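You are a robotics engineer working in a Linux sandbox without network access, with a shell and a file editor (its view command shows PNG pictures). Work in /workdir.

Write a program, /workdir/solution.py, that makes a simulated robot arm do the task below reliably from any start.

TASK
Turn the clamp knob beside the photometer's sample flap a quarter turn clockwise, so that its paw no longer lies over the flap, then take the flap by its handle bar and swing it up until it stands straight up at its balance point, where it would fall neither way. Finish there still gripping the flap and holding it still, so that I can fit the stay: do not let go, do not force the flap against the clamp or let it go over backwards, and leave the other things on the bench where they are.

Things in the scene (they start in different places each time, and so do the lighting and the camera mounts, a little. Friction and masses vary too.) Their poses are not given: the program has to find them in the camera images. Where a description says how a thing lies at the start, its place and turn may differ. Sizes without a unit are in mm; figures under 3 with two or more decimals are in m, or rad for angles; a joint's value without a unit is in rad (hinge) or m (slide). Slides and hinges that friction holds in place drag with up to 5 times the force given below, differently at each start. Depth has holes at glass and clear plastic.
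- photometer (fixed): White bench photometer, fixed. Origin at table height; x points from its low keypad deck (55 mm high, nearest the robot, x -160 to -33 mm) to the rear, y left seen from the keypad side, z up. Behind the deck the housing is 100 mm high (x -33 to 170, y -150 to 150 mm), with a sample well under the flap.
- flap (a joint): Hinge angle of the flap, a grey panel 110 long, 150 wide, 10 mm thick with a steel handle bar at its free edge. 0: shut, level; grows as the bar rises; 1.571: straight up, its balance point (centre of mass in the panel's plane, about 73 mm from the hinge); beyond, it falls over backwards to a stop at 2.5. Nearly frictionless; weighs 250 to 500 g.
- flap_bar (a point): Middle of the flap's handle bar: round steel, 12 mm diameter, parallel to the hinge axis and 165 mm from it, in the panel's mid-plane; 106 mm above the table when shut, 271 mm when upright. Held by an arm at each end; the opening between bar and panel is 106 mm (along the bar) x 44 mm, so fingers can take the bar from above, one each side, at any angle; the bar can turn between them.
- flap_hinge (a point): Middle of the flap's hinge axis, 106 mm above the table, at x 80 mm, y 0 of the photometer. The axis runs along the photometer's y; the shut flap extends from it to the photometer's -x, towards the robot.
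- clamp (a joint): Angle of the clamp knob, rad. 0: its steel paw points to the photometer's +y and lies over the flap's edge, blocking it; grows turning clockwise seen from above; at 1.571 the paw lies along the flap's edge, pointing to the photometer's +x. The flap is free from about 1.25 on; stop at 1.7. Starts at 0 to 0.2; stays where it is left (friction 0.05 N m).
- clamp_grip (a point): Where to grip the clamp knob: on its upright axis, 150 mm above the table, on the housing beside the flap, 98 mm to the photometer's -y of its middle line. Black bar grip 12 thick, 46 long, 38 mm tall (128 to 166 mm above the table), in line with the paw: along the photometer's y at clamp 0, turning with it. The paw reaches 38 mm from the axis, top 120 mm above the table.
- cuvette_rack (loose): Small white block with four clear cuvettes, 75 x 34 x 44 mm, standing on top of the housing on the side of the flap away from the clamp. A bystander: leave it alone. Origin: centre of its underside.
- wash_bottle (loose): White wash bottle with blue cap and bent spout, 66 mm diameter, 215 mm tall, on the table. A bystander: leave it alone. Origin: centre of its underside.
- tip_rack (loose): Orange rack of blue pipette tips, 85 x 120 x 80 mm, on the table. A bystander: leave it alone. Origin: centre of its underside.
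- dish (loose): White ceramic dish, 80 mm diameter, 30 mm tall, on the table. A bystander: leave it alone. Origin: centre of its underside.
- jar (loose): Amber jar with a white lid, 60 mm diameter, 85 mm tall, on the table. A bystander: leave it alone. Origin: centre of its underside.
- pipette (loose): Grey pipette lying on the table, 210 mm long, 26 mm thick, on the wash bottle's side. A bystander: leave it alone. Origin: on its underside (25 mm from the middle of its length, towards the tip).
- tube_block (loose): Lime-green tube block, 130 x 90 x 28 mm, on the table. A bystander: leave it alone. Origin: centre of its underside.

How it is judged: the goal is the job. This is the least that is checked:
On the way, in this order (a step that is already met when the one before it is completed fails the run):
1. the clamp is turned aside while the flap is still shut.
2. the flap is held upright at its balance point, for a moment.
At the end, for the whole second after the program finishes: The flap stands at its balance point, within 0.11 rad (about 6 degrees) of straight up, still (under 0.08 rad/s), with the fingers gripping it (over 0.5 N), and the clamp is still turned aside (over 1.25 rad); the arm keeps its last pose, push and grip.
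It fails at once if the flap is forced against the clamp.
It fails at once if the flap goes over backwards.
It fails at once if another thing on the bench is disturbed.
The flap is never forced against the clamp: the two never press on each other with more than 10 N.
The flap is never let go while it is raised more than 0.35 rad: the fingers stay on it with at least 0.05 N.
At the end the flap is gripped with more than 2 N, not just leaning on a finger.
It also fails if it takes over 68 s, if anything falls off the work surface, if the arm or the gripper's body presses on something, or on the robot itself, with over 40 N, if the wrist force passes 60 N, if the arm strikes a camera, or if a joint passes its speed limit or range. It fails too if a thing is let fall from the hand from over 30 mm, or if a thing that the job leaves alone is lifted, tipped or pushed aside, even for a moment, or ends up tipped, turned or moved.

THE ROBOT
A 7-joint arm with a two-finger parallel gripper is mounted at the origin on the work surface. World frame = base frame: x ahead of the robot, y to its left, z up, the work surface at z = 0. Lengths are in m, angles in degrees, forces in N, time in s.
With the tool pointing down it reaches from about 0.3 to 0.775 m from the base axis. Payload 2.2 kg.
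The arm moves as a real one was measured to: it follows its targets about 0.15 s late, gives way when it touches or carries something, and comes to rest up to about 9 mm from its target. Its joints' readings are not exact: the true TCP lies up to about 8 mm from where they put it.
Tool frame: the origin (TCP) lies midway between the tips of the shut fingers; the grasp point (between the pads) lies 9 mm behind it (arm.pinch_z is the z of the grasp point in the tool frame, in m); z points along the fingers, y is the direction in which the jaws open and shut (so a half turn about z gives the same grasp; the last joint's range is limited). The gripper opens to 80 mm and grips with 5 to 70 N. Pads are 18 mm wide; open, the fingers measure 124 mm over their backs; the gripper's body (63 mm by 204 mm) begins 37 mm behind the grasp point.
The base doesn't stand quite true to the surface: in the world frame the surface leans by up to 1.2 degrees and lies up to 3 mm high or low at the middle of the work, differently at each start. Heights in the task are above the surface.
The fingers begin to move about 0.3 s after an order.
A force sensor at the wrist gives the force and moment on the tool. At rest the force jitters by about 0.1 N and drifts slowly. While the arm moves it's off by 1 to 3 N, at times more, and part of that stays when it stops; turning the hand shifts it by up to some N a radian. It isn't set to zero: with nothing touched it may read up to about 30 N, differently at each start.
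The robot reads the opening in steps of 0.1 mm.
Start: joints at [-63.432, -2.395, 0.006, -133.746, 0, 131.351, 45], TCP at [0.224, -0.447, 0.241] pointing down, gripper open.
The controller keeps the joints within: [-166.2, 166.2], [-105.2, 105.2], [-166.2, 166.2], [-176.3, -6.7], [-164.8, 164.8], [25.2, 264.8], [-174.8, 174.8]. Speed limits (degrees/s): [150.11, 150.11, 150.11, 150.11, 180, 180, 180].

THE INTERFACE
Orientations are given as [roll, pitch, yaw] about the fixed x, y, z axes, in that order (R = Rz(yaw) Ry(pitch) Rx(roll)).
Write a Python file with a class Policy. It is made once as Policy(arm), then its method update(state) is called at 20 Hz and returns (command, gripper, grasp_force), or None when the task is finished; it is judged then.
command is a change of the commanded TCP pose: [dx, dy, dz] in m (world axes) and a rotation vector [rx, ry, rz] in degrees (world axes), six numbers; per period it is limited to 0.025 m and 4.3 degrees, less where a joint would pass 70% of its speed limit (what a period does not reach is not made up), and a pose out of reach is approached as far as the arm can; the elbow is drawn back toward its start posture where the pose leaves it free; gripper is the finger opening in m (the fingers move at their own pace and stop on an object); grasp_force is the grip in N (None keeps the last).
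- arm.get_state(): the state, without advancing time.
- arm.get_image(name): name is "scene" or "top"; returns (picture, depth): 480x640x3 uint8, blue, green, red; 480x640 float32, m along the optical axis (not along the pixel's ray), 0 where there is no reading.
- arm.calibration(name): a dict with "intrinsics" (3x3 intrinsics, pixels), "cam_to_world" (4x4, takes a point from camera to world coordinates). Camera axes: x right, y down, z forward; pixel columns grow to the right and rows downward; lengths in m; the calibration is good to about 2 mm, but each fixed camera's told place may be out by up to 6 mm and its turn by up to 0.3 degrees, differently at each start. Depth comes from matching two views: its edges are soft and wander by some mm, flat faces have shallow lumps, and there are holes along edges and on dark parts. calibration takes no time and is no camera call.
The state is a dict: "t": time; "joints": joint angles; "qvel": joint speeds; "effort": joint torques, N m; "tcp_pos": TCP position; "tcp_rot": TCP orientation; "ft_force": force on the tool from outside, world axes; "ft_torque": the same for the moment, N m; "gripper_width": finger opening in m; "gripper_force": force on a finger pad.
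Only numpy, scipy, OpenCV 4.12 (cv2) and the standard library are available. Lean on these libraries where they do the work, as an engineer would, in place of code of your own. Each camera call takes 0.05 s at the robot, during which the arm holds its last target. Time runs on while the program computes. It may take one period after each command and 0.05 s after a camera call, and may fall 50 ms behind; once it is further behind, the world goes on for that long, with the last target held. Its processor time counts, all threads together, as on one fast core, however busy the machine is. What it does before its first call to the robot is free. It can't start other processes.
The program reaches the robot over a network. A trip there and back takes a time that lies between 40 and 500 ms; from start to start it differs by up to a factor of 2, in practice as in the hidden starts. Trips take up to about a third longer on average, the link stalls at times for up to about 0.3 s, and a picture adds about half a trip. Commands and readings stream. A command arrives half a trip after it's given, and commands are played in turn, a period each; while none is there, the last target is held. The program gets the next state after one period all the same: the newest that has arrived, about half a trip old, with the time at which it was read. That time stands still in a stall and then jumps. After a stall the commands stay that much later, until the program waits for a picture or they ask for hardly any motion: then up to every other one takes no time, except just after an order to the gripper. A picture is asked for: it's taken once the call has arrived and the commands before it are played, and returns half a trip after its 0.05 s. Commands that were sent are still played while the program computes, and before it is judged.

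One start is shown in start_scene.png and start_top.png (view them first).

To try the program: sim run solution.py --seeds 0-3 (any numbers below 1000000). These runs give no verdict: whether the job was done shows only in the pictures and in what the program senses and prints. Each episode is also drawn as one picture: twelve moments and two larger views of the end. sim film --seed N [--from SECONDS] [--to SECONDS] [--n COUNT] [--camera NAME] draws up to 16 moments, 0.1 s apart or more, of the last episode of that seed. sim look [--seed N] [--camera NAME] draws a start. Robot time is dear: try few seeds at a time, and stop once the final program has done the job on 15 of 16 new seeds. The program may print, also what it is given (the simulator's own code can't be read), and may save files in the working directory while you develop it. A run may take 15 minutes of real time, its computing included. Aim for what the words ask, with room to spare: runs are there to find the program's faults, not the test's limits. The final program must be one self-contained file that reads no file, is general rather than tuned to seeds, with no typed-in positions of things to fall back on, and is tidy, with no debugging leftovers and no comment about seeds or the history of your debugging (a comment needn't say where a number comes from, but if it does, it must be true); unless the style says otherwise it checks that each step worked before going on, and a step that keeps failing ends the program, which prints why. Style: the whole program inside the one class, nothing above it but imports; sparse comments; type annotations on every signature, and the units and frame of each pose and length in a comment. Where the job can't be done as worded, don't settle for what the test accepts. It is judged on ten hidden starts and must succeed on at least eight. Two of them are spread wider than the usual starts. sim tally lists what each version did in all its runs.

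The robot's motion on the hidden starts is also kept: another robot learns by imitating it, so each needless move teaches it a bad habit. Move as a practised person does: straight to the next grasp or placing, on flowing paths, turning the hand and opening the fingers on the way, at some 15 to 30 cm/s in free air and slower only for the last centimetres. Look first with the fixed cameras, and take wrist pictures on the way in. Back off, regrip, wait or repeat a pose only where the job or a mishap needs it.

View /workdir/start_scene.png

View /workdir/start_top.png

```bash
cd /workdir; ls -la; sim --help; sim run --help; sim look --help; sim film --help; nproc; python3 -V
```

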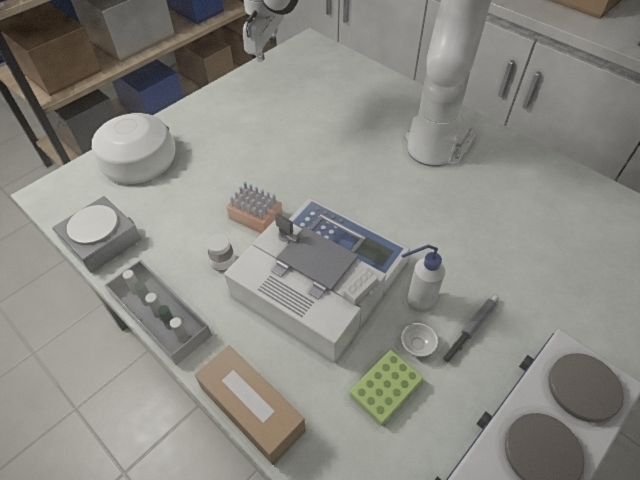

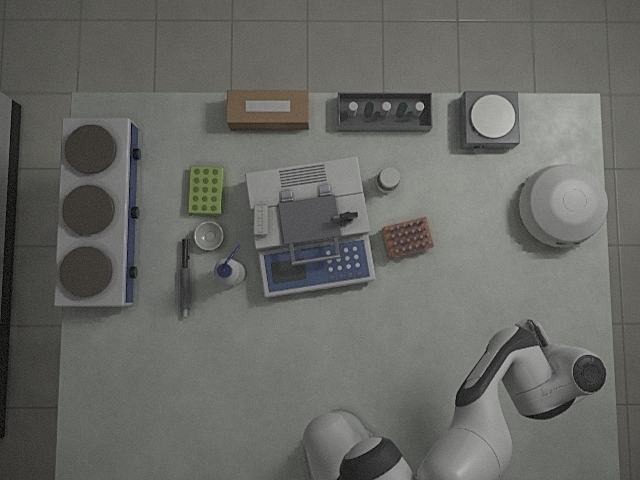

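```text
total 820
drwxr-xr-x  3 agent agent   4096 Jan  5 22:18 .
drwxr-xr-x 23 root  root    4096 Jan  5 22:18 ..
drwxr-xr-x  2 agent agent   4096 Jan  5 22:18 pics
-rw-r--r--  1 agent agent 388904 Jan  1  1970 start_scene.png
-rw-r--r--  1 agent agent 435350 Jan  1  1970 start_top.png
usage: sim [-h] {run,look,film,tally} ...

positional arguments:
  {run,look,film,tally}

options:
  -h, --help            show this help message and exit
usage: sim run [-h] [--seeds SEEDS] [--film] program

positional arguments:
  program

options:
  -h, --help     show this help message and exit
  --seeds SEEDS
  --film
usage: sim look [-h] [--seed SEED] [--camera CAMERA]

options:
  -h, --help       show this help message and exit
  --seed SEED
  --camera CAMERA
usage: sim film [-h] [--seed SEED] [--from START] [--to STOP] [--n N]
                [--camera CAMERA]

options:
  -h, --help       show this help message and exit
  --seed SEED
  --from START
  --to STOP
  --n N
  --camera CAMERA
4
Python 3.13.15
```

```bash
cd /workdir; mkdir -p data; cat > grab.py <<'E'
import numpy as np, pickle, time
class Policy:
    def __init__(s, arm):
        s.arm=arm
    def update(s, st):
        d={'st':st}
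        for n in ('top','scene'):
            d[n]=[s.arm.get_image(n) for _ in range(2)]; d[n+'_cal']=s.arm.calibration(n)
        k='%.5f'%d['top_cal']['cam_to_world'][0][3]
        pickle.dump(d,open('data/%s.pkl'%k,'wb'))
        print(k, st, s.arm.get_state()['t'], s.arm.pinch_z, [a for a in dir(s.arm) if a[0]!='_'])
        print(d['top_cal'],d['scene_cal'])
        return None
E
time sim run grab.py --seeds 0-7; ls data pics
```

```text
seed 0: ran (1.87 s)
  peaks (forces smoothed over 0.04 s; joint_speed as a share of its limit): {'wrist_N': 0.06, 'joint_speed': 0.0}
  printed:
    0.37011 {'t': 0.0, 'joints': array([-6.34332120e+01, -2.42135740e+00,  8.24001113e-03, -1.33807043e+02,
           -6.44703446e-06,  1.31330920e+02,  4.50020974e+01]), 'qvel': array([-0.21221759, -0.08285829, -0.18336854, -0.00624151,  0.10187696,
            0.36075354,  0.03559608]), 'effort': array([ -0.13954624, -26.43115993,  -0.17643133,  21.08437549,
             0.47682809,   2.35124955,   0.06726214]), 'tcp_pos': array([ 0.22346723, -0.44674139,  0.24094532]), 'tcp_rot': array([ 1.79999645e+02,  5.47652968e-02, -6.34271391e+01]), 'ft_force': array([  5.2324281 ,   9.88180528, -16.54086491]), 'ft_torque': array([ 0.2986824 , -0.02110254,  0.08054376]), 'gripper_force': 0.0, 'gripper_width': 0.080556} 0.55 -0.0088 ['PlanningError', 'calibration', 'get_image', 'get_state', 'pinch_z']
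    {'intrinsics': array([[618.67605089,   0.        , 325.33577435],
           [  0.        , 618.67605089, 233.17759698],
           [  0.        ,   0.        ,   1.        ]]), 'cam_to_world': array([[-0.00734355, -0.99400034,  0.1091302 ,  0.37010649],
           [-0.99992153,  0.00840698,  0.00928775,  0.02106904],
           [-0.01014948, -0.10905344, -0.99398407,  1.68232252],
           [ 0.        ,  0.        ,  0.        ,  1.        ]])} {'intrinsics': array([[501.55136414,   0.        , 319.53824526],
           [  0.        , 501.55136414, 236.51369375],
           [  0.        ,   0.        ,   1.        ]]), 'cam_to_world': array([[-0.68919923,  0.58077505, -0.43324907,  1.03062454],
           [ 0.7243905 ,  0.56566241, -0.39406147,  0.5101078 ],
           [ 0.01621164, -0.58542837, -0.81056203,  1.0483081 ],
           [ 0.        ,  0.        ,  0.        ,  1.        ]])}
seed 1: ran (2.2 s)
  peaks (forces smoothed over 0.04 s; joint_speed as a share of its limit): {'wrist_N': 0.06, 'joint_speed': 0.0}
  printed:
    0.38022 {'t': 0.0, 'joints': array([-6.34319450e+01, -2.42022354e+00,  5.97166334e-03, -1.33808439e+02,
            3.55985727e-04,  1.31334450e+02,  4.49995808e+01]), 'qvel': array([-0.17861389, -0.02706488,  0.2172873 ,  0.20040995,  0.13077653,
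            0.1717425 ,  0.07115677]), 'effort': array([  0.40303706, -26.50070324,   0.38632496,  21.05855735,
             0.47892892,   2.34837106,   0.06681739]), 'tcp_pos': array([ 0.22346093, -0.44674641,  0.24093036]), 'tcp_rot': array([-1.79999985e+02,  5.37648907e-02, -6.34258611e+01]), 'ft_force': array([ 1.42323799, -9.54532999, -4.26865069]), 'ft_torque': array([ 0.02082031, -0.00227661,  0.00025409]), 'gripper_force': 0.0, 'gripper_width': 0.080556} 0.8417 -0.0088 ['PlanningError', 'calibration', 'get_image', 'get_state', 'pinch_z']
    {'intrinsics': array([[618.67605089,   0.        , 325.33577435],
           [  0.        , 618.67605089, 233.17759698],
           [  0.        ,   0.        ,   1.        ]]), 'cam_to_world': array([[-2.01277745e-02, -9.94833670e-01,  9.95029711e-02,
             3.80218242e-01],
           [-9.99793446e-01,  2.03082150e-02,  8.00771026e-04,
             5.22360203e-02],
           [-2.81736171e-03, -9.94663006e-02, -9.95036943e-01,
             1.70350848e+00],
           [ 0.00000000e+00,  0.00000000e+00,  0.00000000e+00,
             1.00000000e+00]])} {'intrinsics': array([[501.55136414,   0.        , 319.53824526],
           [  0.        , 501.55136414, 236.51369375],
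           [  0.        ,   0.        ,   1.        ]]), 'cam_to_world': array([[-0.66269659,  0.59083858, -0.46015541,  1.04956223],
           [ 0.74872287,  0.53562484, -0.39053822,  0.50142748],
           [ 0.01572562, -0.60333722, -0.79733111,  0.99320196],
           [ 0.        ,  0.        ,  0.        ,  1.        ]])}
seed 2: ran (2.12 s)
  peaks (forces smoothed over 0.04 s; joint_speed as a share of its limit): {'wrist_N': 0.05, 'joint_speed': 0.0}
  printed:
    0.35744 {'t': 0.0, 'joints': array([-6.34302265e+01, -2.42010699e+00,  8.46088980e-03, -1.33807122e+02,
           -1.03590916e-03,  1.31335302e+02,  4.50004275e+01]), 'qvel': array([ 0.12640667,  0.0800461 ,  0.12170416, -0.14196539,  0.09676269,
            0.08418857,  0.03176562]), 'effort': array([ -0.27040683, -26.41292768,  -0.32329029,  21.0908225 ,
             0.48170791,   2.35335828,   0.05544812]), 'tcp_pos': array([ 0.22349685, -0.44674244,  0.24094054]), 'tcp_rot': array([ 1.79998865e+02,  5.17136194e-02, -6.34215832e+01]), 'ft_force': array([ -0.39277898,  -3.53482556, -14.22811364]), 'ft_torque': array([ 0.10491626, -0.20505618,  0.04710447]), 'gripper_force': 0.0, 'gripper_width': 0.080556} 0.7667 -0.0088 ['PlanningError', 'calibration', 'get_image', 'get_state', 'pinch_z']
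    {'intrinsics': array([[618.67605089,   0.        , 325.33577435],
           [  0.        , 618.67605089, 233.17759698],
           [  0.        ,   0.        ,   1.        ]]), 'cam_to_world': array([[ 0.01451815, -0.99297564,  0.11742488,  0.35744394],
           [-0.99987808, -0.0150927 , -0.00400515,  0.04365635],
           [ 0.00574928, -0.11735241, -0.99307369,  1.70504719],
           [ 0.        ,  0.        ,  0.        ,  1.        ]])} {'intrinsics': array([[501.55136414,   0.        , 319.53824526],
           [  0.        , 501.55136414, 236.51369375],
           [  0.        ,   0.        ,   1.        ]]), 'cam_to_world': array([[-0.6810198 ,  0.5919797 , -0.43101283,  1.04593211],
           [ 0.73223828,  0.54550356, -0.4077413 ,  0.51360896],
           [-0.00625555, -0.593284  , -0.80496892,  1.03412983],
           [ 0.        ,  0.        ,  0.        ,  1.        ]])}
seed 3: ran (1.96 s)
  peaks (forces smoothed over 0.04 s; joint_speed as a share of its limit): {'wrist_N': 0.06, 'joint_speed': 0.0}
  printed:
    0.34264 {'t': 0.0, 'joints': array([-6.34309839e+01, -2.42068389e+00,  9.27755313e-03, -1.33807734e+02,
            2.08302946e-03,  1.31333888e+02,  4.50008330e+01]), 'qvel': array([ 0.02102506,  0.12330721, -0.03929955, -0.11325666, -0.00656241,
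           -0.11209614,  0.00794481]), 'effort': array([ -0.54494885, -26.73242065,  -0.61568473,  20.92259753,
             0.47879335,   2.33408036,   0.07106178]), 'tcp_pos': array([ 0.22349848, -0.44673171,  0.24093881]), 'tcp_rot': array([-1.79998830e+02,  5.31617785e-02, -6.34239901e+01]), 'ft_force': array([4.70218448, 0.07285117, 0.61834869]), 'ft_torque': array([-0.00552974, -0.06422394,  0.03336617]), 'gripper_force': 0.0, 'gripper_width': 0.080556} 0.625 -0.0088 ['PlanningError', 'calibration', 'get_image', 'get_state', 'pinch_z']
    {'intrinsics': array([[618.67605089,   0.        , 325.33577435],
           [  0.        , 618.67605089, 233.17759698],
           [  0.        ,   0.        ,   1.        ]]), 'cam_to_world': array([[ 0.02347707, -0.99356626,  0.1107922 ,  0.34263868],
           [-0.99967851, -0.02226986,  0.01212122,  0.04071303],
           [-0.00957591, -0.11104115, -0.99376967,  1.70120434],
           [ 0.        ,  0.        ,  0.        ,  1.        ]])} {'intrinsics': array([[501.55136414,   0.        , 319.53824526],
           [  0.        , 501.55136414, 236.51369375],
           [  0.        ,   0.        ,   1.        ]]), 'cam_to_world': array([[-0.67829773,  0.60325639, -0.41951629,  1.02828227],
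           [ 0.73463836,  0.54527583, -0.40370875,  0.5065197 ],
           [-0.01478779, -0.58202749, -0.81303464,  1.03794425],
           [ 0.        ,  0.        ,  0.        ,  1.        ]])}
seed 4: ran (1.97 s)
  peaks (forces smoothed over 0.04 s; joint_speed as a share of its limit): {'wrist_N': 0.05, 'joint_speed': 0.0}
  printed:
    0.37313 {'t': 0.0, 'joints': array([-6.34316249e+01, -2.42029632e+00,  6.43202224e-03, -1.33806560e+02,
            6.27678795e-04,  1.31333764e+02,  4.49980439e+01]), 'qvel': array([-0.06303458, -0.10081459, -0.09096567,  0.0534685 ,  0.07939693,
           -0.04634965, -0.00904425]), 'effort': array([  0.32396901, -26.61897452,   0.28673343,  21.00212342,
             0.46582662,   2.35213252,   0.05229949]), 'tcp_pos': array([ 0.22347234, -0.44675297,  0.24094405]), 'tcp_rot': array([-1.79999799e+02,  5.25003125e-02, -6.34237236e+01]), 'ft_force': array([-11.80673884,  -1.07096268,  -3.52338161]), 'ft_torque': array([-0.04742986,  0.31804734,  0.08954408]), 'gripper_force': 0.0, 'gripper_width': 0.080556} 0.6417 -0.0088 ['PlanningError', 'calibration', 'get_image', 'get_state', 'pinch_z']
    {'intrinsics': array([[618.67605089,   0.        , 325.33577435],
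           [  0.        , 618.67605089, 233.17759698],
           [  0.        ,   0.        ,   1.        ]]), 'cam_to_world': array([[ 0.01189482, -0.99426663,  0.10626564,  0.37313035],
           [-0.99990786, -0.01113205,  0.00776819,  0.04328857],
           [-0.00654069, -0.10634825, -0.99430743,  1.70926618],
           [ 0.        ,  0.        ,  0.        ,  1.        ]])} {'intrinsics': array([[501.55136414,   0.        , 319.53824526],
           [  0.        , 501.55136414, 236.51369375],
           [  0.        ,   0.        ,   1.        ]]), 'cam_to_world': array([[-0.66121034,  0.58846211, -0.46530982,  1.05840343],
           [ 0.75019964,  0.51962842, -0.40888483,  0.54116632],
           [ 0.00117497, -0.61943414, -0.78504775,  1.02245012],
           [ 0.        ,  0.        ,  0.        ,  1.        ]])}
seed 5: ran (2.12 s)
  peaks (forces smoothed over 0.04 s; joint_speed as a share of its limit): {'wrist_N': 0.06, 'joint_speed': 0.0}
  printed:
    0.36260 {'t': 0.0, 'joints': array([-6.34313587e+01, -2.42134818e+00,  7.31015820e-03, -1.33809080e+02,
            8.71184270e-04,  1.31331819e+02,  4.49976670e+01]), 'qvel': array([-0.10676957, -0.22413029,  0.06579947, -0.01522967,  0.1037313 ,
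           -0.25021733, -0.1212297 ]), 'effort': array([ -0.21217707, -26.31792678,  -0.25909203,  21.12457919,
             0.47557697,   2.35876135,   0.07190135]), 'tcp_pos': array([ 0.22347095, -0.44672702,  0.24093132]), 'tcp_rot': array([-1.79999653e+02,  5.59126916e-02, -6.34223640e+01]), 'ft_force': array([  2.18851376, -11.59650286,  -2.29378212]), 'ft_torque': array([-0.78874287, -0.08548569, -0.3100698 ]), 'gripper_force': 0.0, 'gripper_width': 0.080556} 0.7667 -0.0088 ['PlanningError', 'calibration', 'get_image', 'get_state', 'pinch_z']
    {'intrinsics': array([[618.67605089,   0.        , 325.33577435],
           [  0.        , 618.67605089, 233.17759698],
           [  0.        ,   0.        ,   1.        ]]), 'cam_to_world': array([[-0.01616111, -0.99425428,  0.10581701,  0.36259692],
           [-0.99985575,  0.01662313,  0.00348565,  0.0331407 ],
           [-0.00522464, -0.10574541, -0.99437951,  1.69109695],
           [ 0.        ,  0.        ,  0.        ,  1.        ]])} {'intrinsics': array([[501.55136414,   0.        , 319.53824526],
           [  0.        , 501.55136414, 236.51369375],
           [  0.        ,   0.        ,   1.        ]]), 'cam_to_world': array([[-0.70735419,  0.56170848, -0.42910795,  1.03696602],
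           [ 0.70634139,  0.58492373, -0.3986804 ,  0.4918454 ],
           [ 0.02705326, -0.58510496, -0.81050621,  1.03319593],
           [ 0.        ,  0.        ,  0.        ,  1.        ]])}
seed 6: ran (1.91 s)
  peaks (forces smoothed over 0.04 s; joint_speed as a share of its limit): {'wrist_N': 0.04, 'joint_speed': 0.0}
  printed:
    0.41332 {'t': 0.0, 'joints': array([-6.34333273e+01, -2.42167226e+00,  6.05689311e-03, -1.33807881e+02,
           -1.45488471e-03,  1.31335171e+02,  4.49998879e+01]), 'qvel': array([ 0.01258471, -0.13747754, -0.07274772,  0.04214483,  0.03652429,
           -0.04924094,  0.01316278]), 'effort': array([  0.3006855 , -26.43355819,   0.26421119,  21.07987966,
             0.46218828,   2.35614292,   0.05892265]), 'tcp_pos': array([ 0.22345186, -0.44676111,  0.24094828]), 'tcp_rot': array([ 1.79998653e+02,  5.10380492e-02, -6.34262692e+01]), 'ft_force': array([-5.0860623 , 13.20573056,  1.45557616]), 'ft_torque': array([ 0.40322979,  0.20119782, -0.41563338]), 'gripper_force': 0.0, 'gripper_width': 0.080556} 0.575 -0.0088 ['PlanningError', 'calibration', 'get_image', 'get_state', 'pinch_z']
    {'intrinsics': array([[618.67605089,   0.        , 325.33577435],
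           [  0.        , 618.67605089, 233.17759698],
           [  0.        ,   0.        ,   1.        ]]), 'cam_to_world': array([[ 1.27245024e-02, -9.96385354e-01,  8.39899548e-02,
             4.13315473e-01],
           [-9.99919038e-01, -1.26733176e-02,  1.14256678e-03,
             3.03139436e-02],
           [-7.40054339e-05, -8.39976933e-02, -9.96465946e-01,
             1.69856543e+00],
           [ 0.00000000e+00,  0.00000000e+00,  0.00000000e+00,
             1.00000000e+00]])} {'intrinsics': array([[501.55136414,   0.        , 319.53824526],
           [  0.        , 501.55136414, 236.51369375],
           [  0.        ,   0.        ,   1.        ]]), 'cam_to_world': array([[-0.67572131,  0.58757073, -0.44515317,  1.04662608],
           [ 0.73704755,  0.54893614, -0.39424616,  0.51236056],
           [ 0.01271316, -0.59449958, -0.80399541,  1.02998097],
           [ 0.        ,  0.        ,  0.        ,  1.        ]])}
seed 7: ran (2.08 s)
  peaks (forces smoothed over 0.04 s; joint_speed as a share of its limit): {'wrist_N': 0.05, 'joint_speed': 0.0}
  printed:
    0.33303 {'t': 0.0, 'joints': array([-6.34326429e+01, -2.42006014e+00,  8.75372769e-03, -1.33809731e+02,
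            6.32995490e-04,  1.31332323e+02,  4.49998115e+01]), 'qvel': array([ 0.00757779,  0.02529565,  0.18326662, -0.10989282,  0.06728478,
            0.05356476, -0.0746431 ]), 'effort': array([ -0.42006067, -26.43031759,  -0.50922307,  21.09607761,
             0.47724879,   2.33965156,   0.06893658]), 'tcp_pos': array([ 0.22346954, -0.44672234,  0.24091597]), 'tcp_rot': array([-1.79999895e+02,  5.73473821e-02, -6.34241931e+01]), 'ft_force': array([ 2.78632339, -9.26417199,  1.00502849]), 'ft_torque': array([-0.22187101, -0.07413634, -0.0931013 ]), 'gripper_force': 0.0, 'gripper_width': 0.080556} 0.7333 -0.0088 ['PlanningError', 'calibration', 'get_image', 'get_state', 'pinch_z']
    {'intrinsics': array([[618.67605089,   0.        , 325.33577435],
           [  0.        , 618.67605089, 233.17759698],
           [  0.        ,   0.        ,   1.        ]]), 'cam_to_world': array([[ 0.02987691, -0.99121644,  0.12883063,  0.33303365],
           [-0.99925639, -0.02647612,  0.02803005,  0.01358731],
           [-0.02437291, -0.12957228, -0.99127039,  1.68412146],
           [ 0.        ,  0.        ,  0.        ,  1.        ]])} {'intrinsics': array([[501.55136414,   0.        , 319.53824526],
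           [  0.        , 501.55136414, 236.51369375],
           [  0.        ,   0.        ,   1.        ]]), 'cam_to_world': array([[-0.6780656 ,  0.59882934, -0.42618126,  1.01504679],
           [ 0.73495598,  0.54596251, -0.40219975,  0.48818828],
           [-0.00817002, -0.58594228, -0.8103116 ,  1.0147875 ],
           [ 0.        ,  0.        ,  0.        ,  1.        ]])}
8 run
data:
0.33303.pkl
0.34264.pkl
0.35744.pkl
0.36260.pkl
0.37011.pkl
0.37313.pkl
0.38022.pkl
0.41332.pkl

pics:

real	0m8.209s
user	0m0.017s
sys	0m0.009s
```

```bash
cd /workdir; i=0; for k in 0.37011 0.38022 0.35744 0.34264 0.37313 0.36260 0.41332 0.33303; do mv data/$k.pkl data/s$i.pkl; i=$((i+1)); done
cat > v.py <<'E'
import numpy as np,cv2,pickle
def cloud(d,c):
    K=c['intrinsics'];T=c['cam_to_world'];v,u=np.indices(d.shape)
    p=np.stack([(u-K[0,2])/K[0,0]*d,(v-K[1,2])/K[1,1]*d,d],-1)
    return p@T[:3,:3].T+T[:3,3]
if __name__=='__main__':
  D=[pickle.load(open(f'data/s{i}.pkl','rb')) for i in range(8)]
  cv2.imwrite('a.png',np.vstack([np.hstack([D[i*3+j]['top'][0][0] if i*3+j<8 else D[0]['scene'][0][0] for j in range(3)]) for i in range(3)]))
  rows=[]
  for d in D[:3]:
    r=[]
    for n in('top','scene'):
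        im,z=d[n][0];P=cloud(z,d[n+'_cal'])
        h=cv2.applyColorMap(np.clip(P[...,2]/.18*255,0,255).astype('u1'),cv2.COLORMAP_TURBO);h[z==0]=0
        sl=(slice(130,320),slice(220,410)) if n=='top' else (slice(170,380),slice(215,425))
        r+=[cv2.resize(x[sl],(500,500),interpolation=cv2.INTER_CUBIC) for x in(im,h)]
    rows.append(np.hstack(r))
  cv2.imwrite('b.png',np.vstack(rows))
E
python3 v.py
```

View /workdir/a.png

View /workdir/b.png

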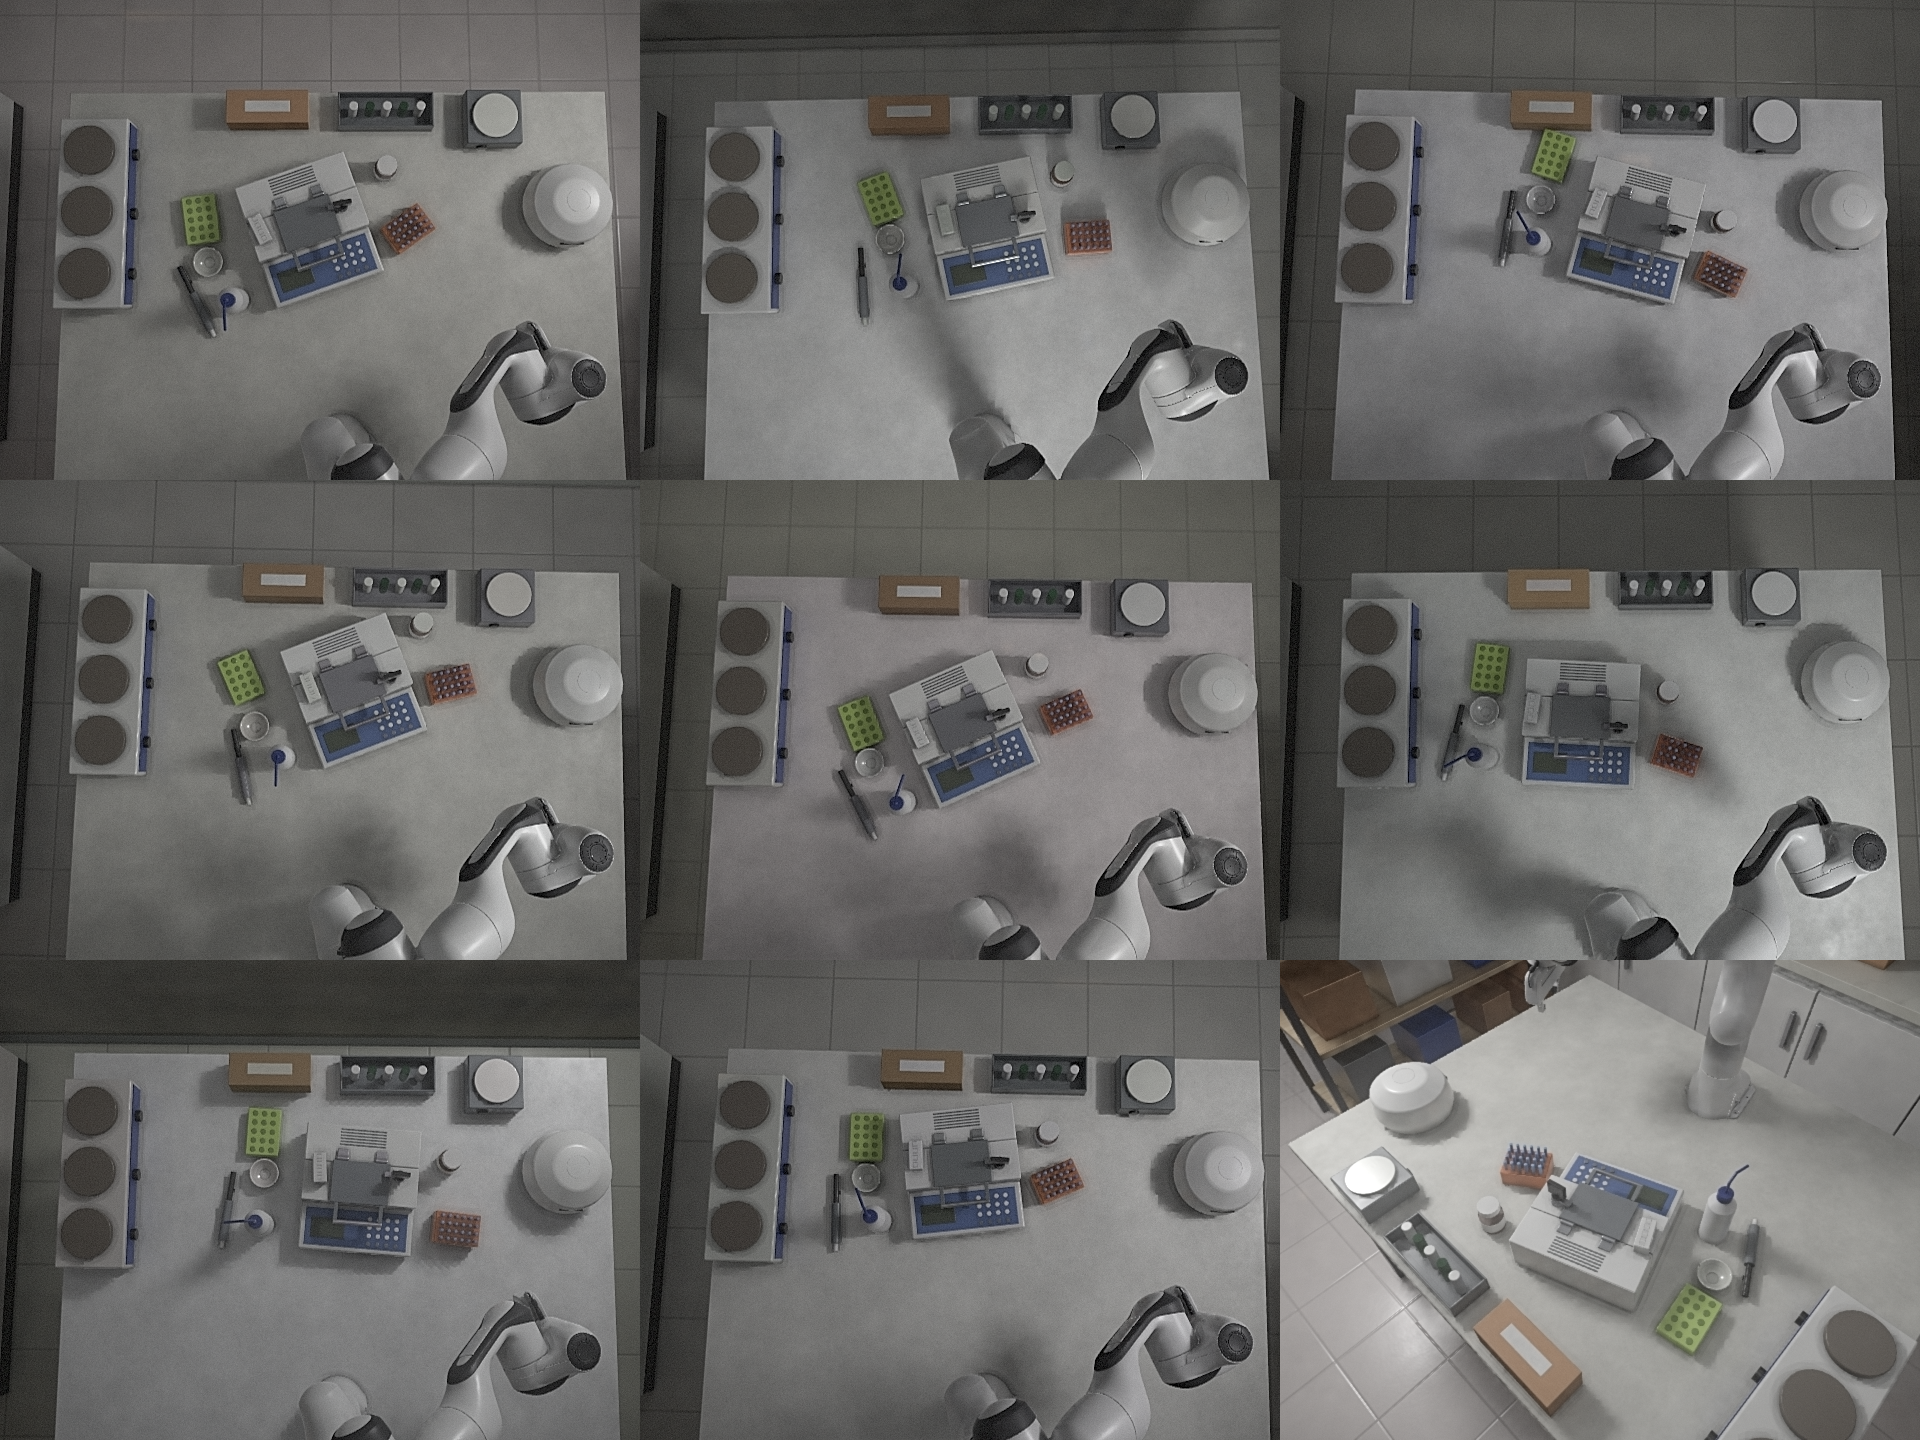

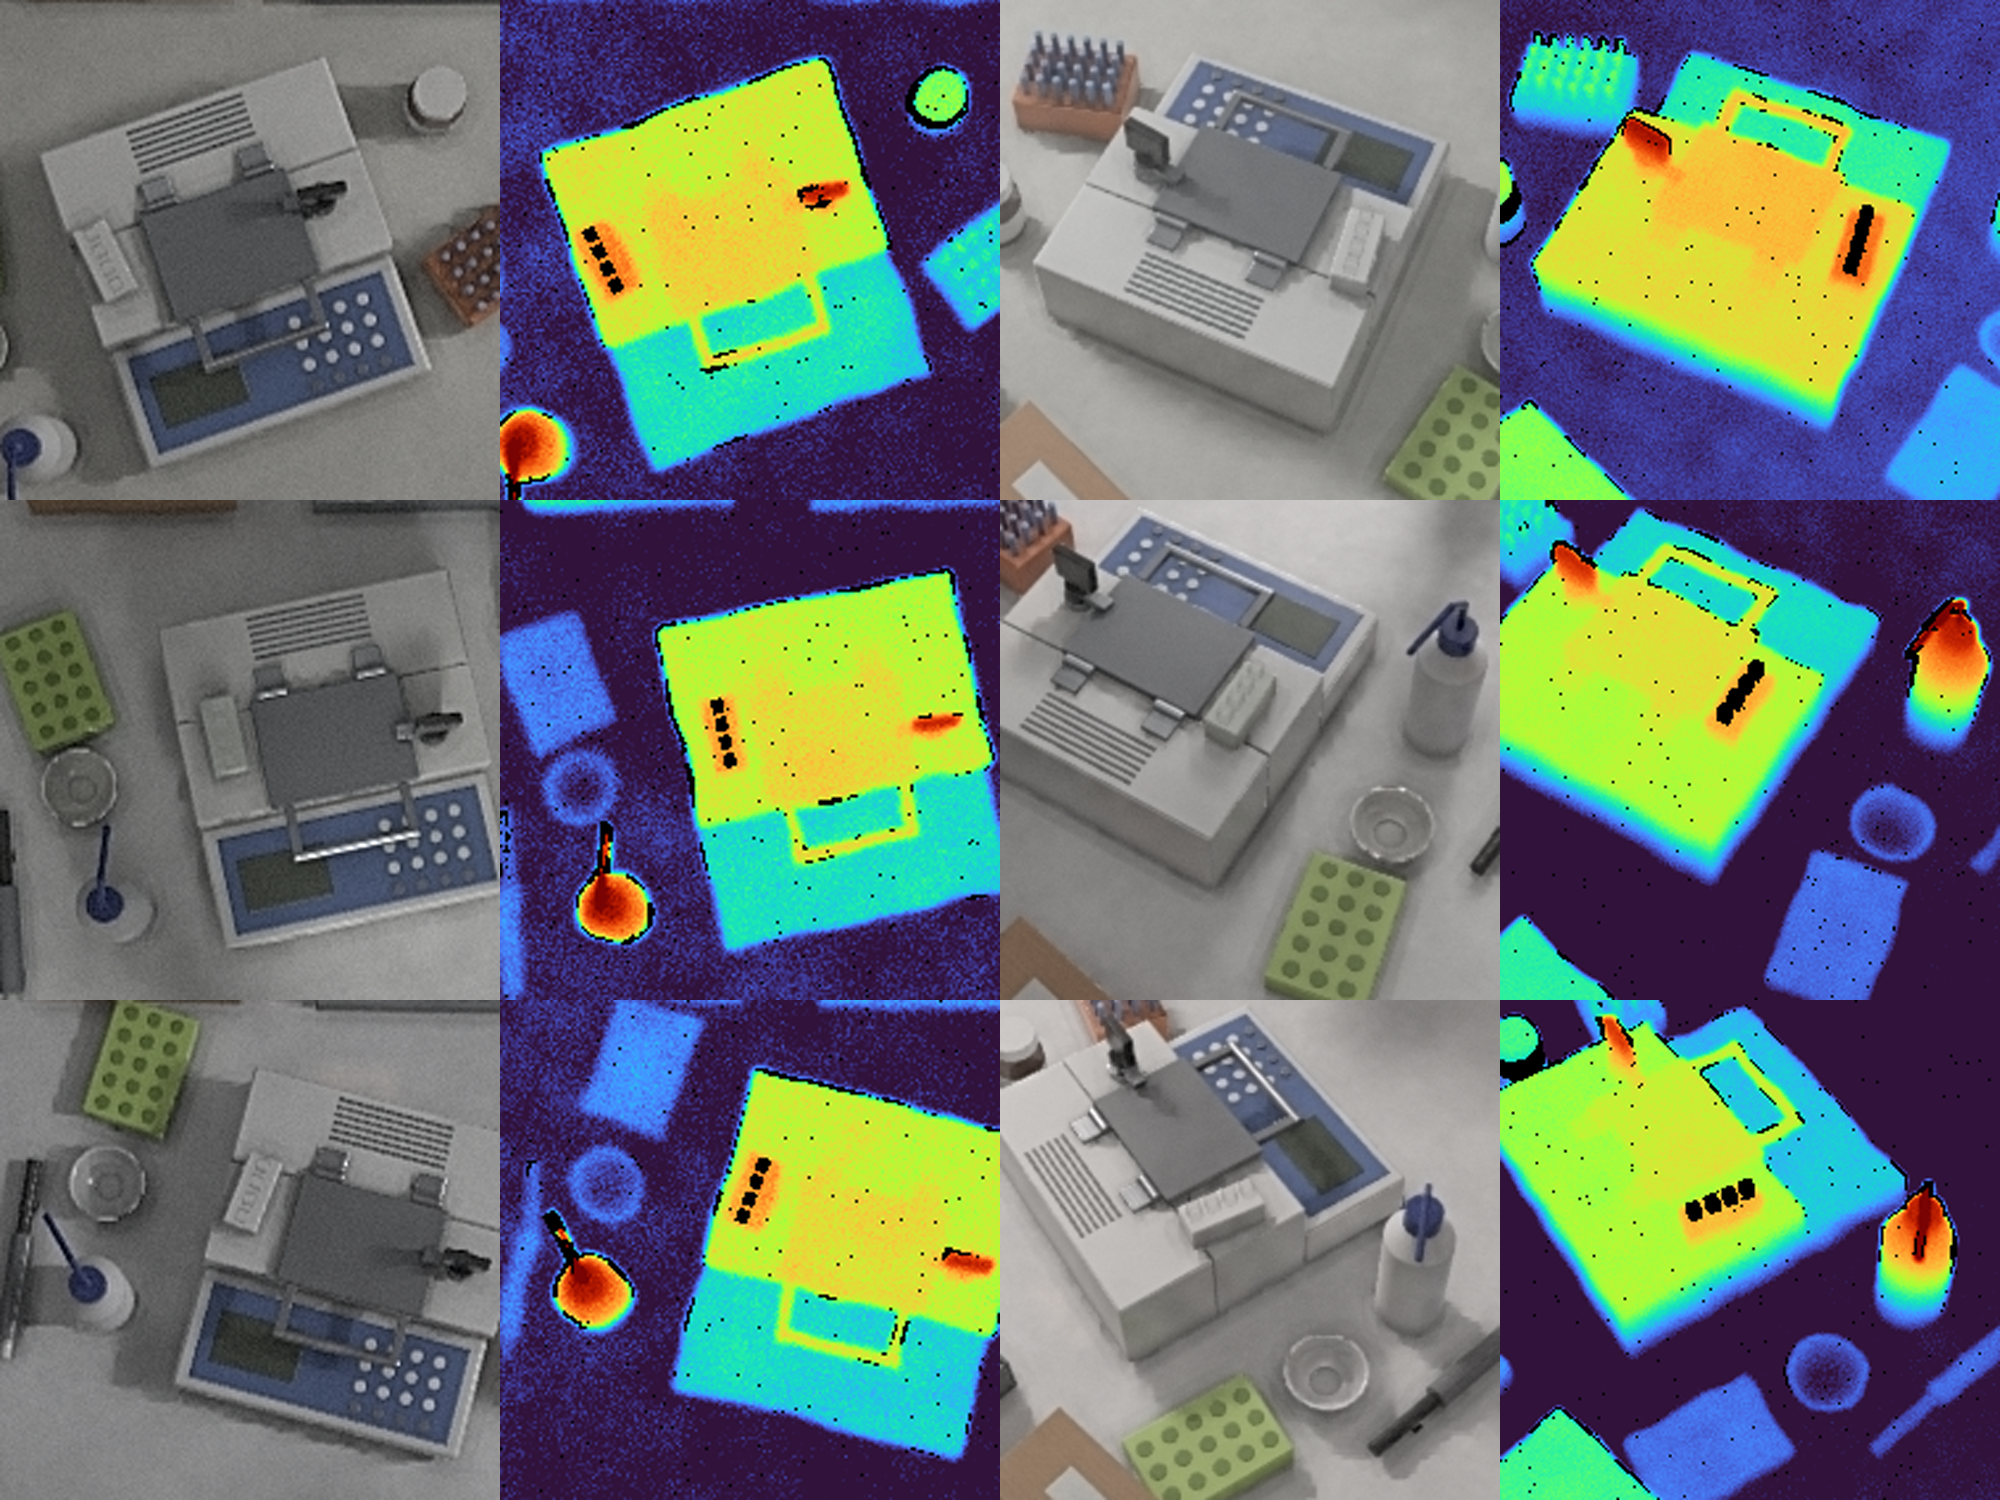

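```bash
cd /workdir; cat > p.py <<'E'
import numpy as np,cv2,pickle,time
from scipy import ndimage as ni, optimize as op
from v import cloud
def table(P,ok):
    q=P[::4,::4][ok[::4,::4]]
    q=q[(abs(q[:,2])<.035)&(np.hypot(q[:,0],q[:,1])<.9)&(q[:,0]>.15)]
    A=np.c_[q[:,:2],np.ones(len(q))];k=np.ones(len(q),bool)
    for t in(.015,.008,.006,.005):
        c=np.linalg.lstsq(A[k],q[k,2],rcond=None)[0];k=abs(A@c-q[:,2])<t
    return c
def fit(im,z,cal):
    P=cloud(z,cal);ok=z>0;c=table(P,ok)
    n=np.r_[-c[:2],1];n/=np.linalg.norm(n);ex=np.cross([0,1,0],n);ex/=np.linalg.norm(ex)
    R=np.c_[ex,np.cross(n,ex),n];o=np.array([0,0,c[2]])
    Q=(P-o)@R
    h=Q[...,2]
    m=ok&(h>.04)&(h<.125)&(np.hypot(Q[...,0],Q[...,1])<1.0)
    return Q,ok,R,o,c
for i in range(8):
  d=pickle.load(open(f'data/s{i}.pkl','rb'))
E
cat > p2.py <<'E'
from p import *
def rot(a): return np.array([[np.cos(a),-np.sin(a)],[np.sin(a),np.cos(a)]])
def coarse(Q,ok):
    s=.01;q=Q[ok];ij=np.floor((q[:,:2]-[0,-.7])/s).astype(int);k=((ij>=0)&(ij<[110,140])).all(1)
    idx=ij[k,0]*140+ij[k,1]
    H=(np.bincount(idx,np.clip(q[k,2],0,.15),15400)/np.maximum(np.bincount(idx,minlength=15400),1)).reshape(110,140).astype('f4')
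    g=(np.stack(np.indices((51,51)),-1)-25)*s;best=None
    for a in np.radians(np.arange(-90,91,5)):
        l=g@rot(a);x,y=l[...,0],abs(l[...,1])
        T=(np.where(x>-.033,.1,.055)*((x>-.16)&(x<.17)&(y<.15))).astype('f4');M=((x>-.185)&(x<.195)&(y<.175)).astype('f4')
        v,_,loc,_=cv2.minMaxLoc(cv2.matchTemplate(H,T,cv2.TM_SQDIFF,mask=M)/M.sum())
        if best is None or v<best[0]:best=(v,(loc[1]+25.5)*s,(loc[0]+25.5)*s-.7,a)
    return best
def sdf(l,x0,x1,w): return np.minimum(np.minimum(l[:,0]-x0,x1-l[:,0]),w-abs(l[:,1]))
def fine(Q,ok,eye,p0):
    q=Q[ok];l=(q[:,:2]-p0[:2])@rot(p0[2]);q=q[sdf(l,-.3,.3,.3)>0]
    sets=[]
    for hh,x0,x1 in((.1,-.033,.17),(.055,-.16,.17)):
        hit=(eye+(q-eye)*((hh-eye[2])/(q[:,2]-eye[2]))[:,None])[:,:2]
        l=(hit-p0[:2])@rot(p0[2]);k=abs(sdf(l,x0,x1,.15))<.025
        sets.append((hit[k],q[k,2]))
    def model(p,q):
        Rr=np.eye(3);Rr[:2,:2]=rot(p[2]);e=(eye-[p[0],p[1],0])@Rr;d=(q-eye)@Rr
    return
rows=[]
for i in range(8):
  d=pickle.load(open(f'data/s{i}.pkl','rb'));r=[];ps=[]
  for n in('top','scene'):
    im,z=d[n][0];cal=d[n+'_cal'];t=time.process_time()
    Q,ok,R,o,c=fit(im,z,cal)
    if n=='top': b=coarse(Q,ok)
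    p=np.array(b[1:])
    q=Q[ok];l=(q[:,:2]-p[:2])@rot(p[2]);q=q[sdf(l,-.16,.17,.15)>-.12]
    eye=(cal['cam_to_world'][:3,3]-o)@R
    for band,soft in((.025,.004),(.012,.002)):
        hs=[]
        for hh,x0,x1 in((.085,-.033,.17),(.04,-.16,.17)):
            hit=(eye+(q-eye)*((hh-eye[2])/(q[:,2]-eye[2]))[:,None])[:,:2]
            top=(eye+(q-eye)*((hh+.015-eye[2])/(q[:,2]-eye[2]))[:,None])[:,:2]
            l=(hit-p[:2])@rot(p[2]);l2=(top-p[:2])@rot(p[2])
            k=abs(np.maximum(sdf(l,x0,x1,.15),sdf(l2,x0,x1,.15)))<band
            k&=(l[:,0]<-.08) if hh<.05 else (l[:,0]>0)
            hs.append((hit[k],top[k],q[k,2]>hh,x0,x1))
        def res(p):
            return np.concatenate([.5+.5*np.tanh((np.maximum(sdf((a-p[:2])@rot(p[2]),x0,x1,.15),sdf((b_-p[:2])@rot(p[2]),x0,x1,.15))+p[3])/soft/2)-m for a,b_,m,x0,x1 in hs])
        s=op.least_squares(res,np.r_[p,0],x_scale=[1,1,5,1]);p=s.x[:3]
    R2=np.eye(3);R2[:2,:2]=rot(p[2]);Rw=R@R2;ow=o+R@np.r_[p[:2],0]
    L=(q-np.r_[p[:2],0])@R2
    kn=L[(L[:,2]>.14)&(L[:,2]<.18)&(abs(L[:,1]+.098)<.04)&(abs(L[:,0]-.03)<.08)]
    bar=L[(L[:,2]>.095)&(abs(L[:,1])<.04)&(abs(L[:,0]+.085)<.02)]
    hz=np.median(L[(L[:,0]>.11)&(L[:,0]<.16)&(abs(L[:,1])<.14),2])
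    w,V=np.linalg.eigh(np.cov(kn[:,:2].T));a=np.arctan(V[0,1]/V[1,1])
    print(i,n[:3],'%.4f'%b[0]**.5,(ow*1e3).round(1),np.degrees(p[2]).round(2),'grow %.1f'%(s.x[3]*1e3),np.degrees(c[:2]).round(2),'knob',(kn.mean(0)*1e3).round(1),len(kn),'%.2f'%a,'bar',(bar.mean(0)*1e3).round(1),'hz %.1f'%(hz*1e3),'%.2f'%(time.process_time()-t))
    g=np.stack(np.meshgrid(np.arange(.2,-.2,-.001),np.arange(.2,-.2,-.001),indexing='ij'),-1)
    W=np.concatenate([g,np.full(g.shape[:2]+(1,),.106)],-1)@Rw.T+ow
    T=cal['cam_to_world'];C=(W-T[:3,3])@T[:3,:3]@cal['intrinsics'].T;uv=(C[...,:2]/C[...,2:]).astype('f4')
    x=cv2.remap(im,uv,None,cv2.INTER_CUBIC)
    cv2.rectangle(x,(50,30),(350,233),(0,0,255));cv2.rectangle(x,(125,120),(275,230),(0,255,0));cv2.line(x,(150,285),(250,285),(0,255,255))
    rows.append(x)
cv2.imwrite('a.png',np.vstack([np.hstack(rows[i*4:i*4+4]) for i in range(4)]))
E
python3 p2.py
```

View /workdir/a.png

```text
0 top 0.0173 [550.6  76.3   2.1] 19.18 grow -4.1 [-0.09  0.73] knob [  31.6 -101.   157. ] 81 0.06 bar [-84.5   0.5 104.5] hz 100.1 0.22
0 sce 0.0173 [543.3  78.8   8.7] 18.97 grow -2.5 [-0.25  0.83] knob [ 33.2 -97.6 155. ] 180 0.23 bar [-88.6   2.  104.8] hz 99.9 0.24
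1 top 0.0167 [ 5.484e+02 -5.400e+00  1.000e-01] 10.79 grow -4.5 [-1.01  0.23] knob [ 10.9 -95.9 153.9] 78 0.06 bar [-83.4   1.7 104.3] hz 98.6 0.35
1 sce 0.0167 [559.8 -11.7  -3.5] 10.84 grow -3.0 [-0.85  0.11] knob [ 12.5 -97.3 155. ] 170 0.23 bar [-88.9  -0.2 104.4] hz 99.6 0.20
2 top 0.0197 [555.8 -40.1  -2.2] -13.76 grow -2.7 [0.35 0.84] knob [  22.1 -100.6  157.7] 101 -0.10 bar [-84.7   0.7 103.7] hz 101.4 0.37
2 sce 0.0197 [547.8 -33.2  -8.7] -13.87 grow -1.9 [0.25 1.07] knob [ 26.5 -96.4 155.4] 112 0.10 bar [-86.3   2.9 105.3] hz 99.6 0.19
3 top 0.0195 [582.8 -16.8  -5.1] 22.35 grow -2.3 [1.1  0.14] knob [ -1.2 -96.6 156.6] 103 0.02 bar [-84.4   0.2 103.1] hz 100.1 0.37
3 sce 0.0195 [586.7  -6.6  -2. ] 22.17 grow -2.9 [1.24 0.21] knob [ -0.4 -98.9 155.2] 179 0.11 bar [-85.6   0.  104.7] hz 99.8 0.18
4 top 0.0165 [4.998e+02 5.380e+01 2.000e-01] 24.71 grow -3.7 [-0.75 -0.19] knob [  1.5 -96.3 154.5] 86 0.18 bar [-82.7   0.8 103.6] hz 98.3 0.38
4 sce 0.0165 [505.1  58.6   7.4] 24.98 grow -2.5 [-0.85 -0.15] knob [  0.3 -98.4 155. ] 186 0.16 bar [-87.   -0.7 104.7] hz 99.5 0.21
5 top 0.0180 [501.9 107.8  -4.3] -4.0 grow -3.2 [0.   1.01] knob [ -3.7 -95.4 157.1] 80 0.01 bar [-84.7   1.6 103.9] hz 99.5 0.38
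5 sce 0.0180 [509.1 106.7   3.9] -3.61 grow -2.3 [-0.18  0.87] knob [ -0.9 -96.5 155.8] 152 0.13 bar [-87.   -0.6 105. ] hz 100.0 0.23
6 top 0.0176 [553.4 -55.5   2.8] -4.18 grow -3.3 [-0.78 -0.02] knob [ 47.1 -96.2 155.7] 94 0.10 bar [-83.4   1.1 103.3] hz 99.5 0.40
6 sce 0.0176 [563.1 -49.2   1.6] -4.04 grow -1.7 [-0.71  0.2 ] knob [ 44.5 -95.3 155.7] 112 0.16 bar [-87.6   0.3 104.9] hz 99.9 0.18
7 top 0.0187 [595.3  71.5   3.8] 7.66 grow -3.1 [0.76 0.91] knob [ 11.7 -96.6 156.3] 113 0.25 bar [-81.2  -2.7 103.6] hz 99.2 0.39
7 sce 0.0187 [596.1  79.1   4.4] 7.34 grow -2.9 [0.34 0.99] knob [  9.6 -95.8 155.7] 171 0.14 bar [-87.9   2.7 105.2] hz 99.6 0.21
```

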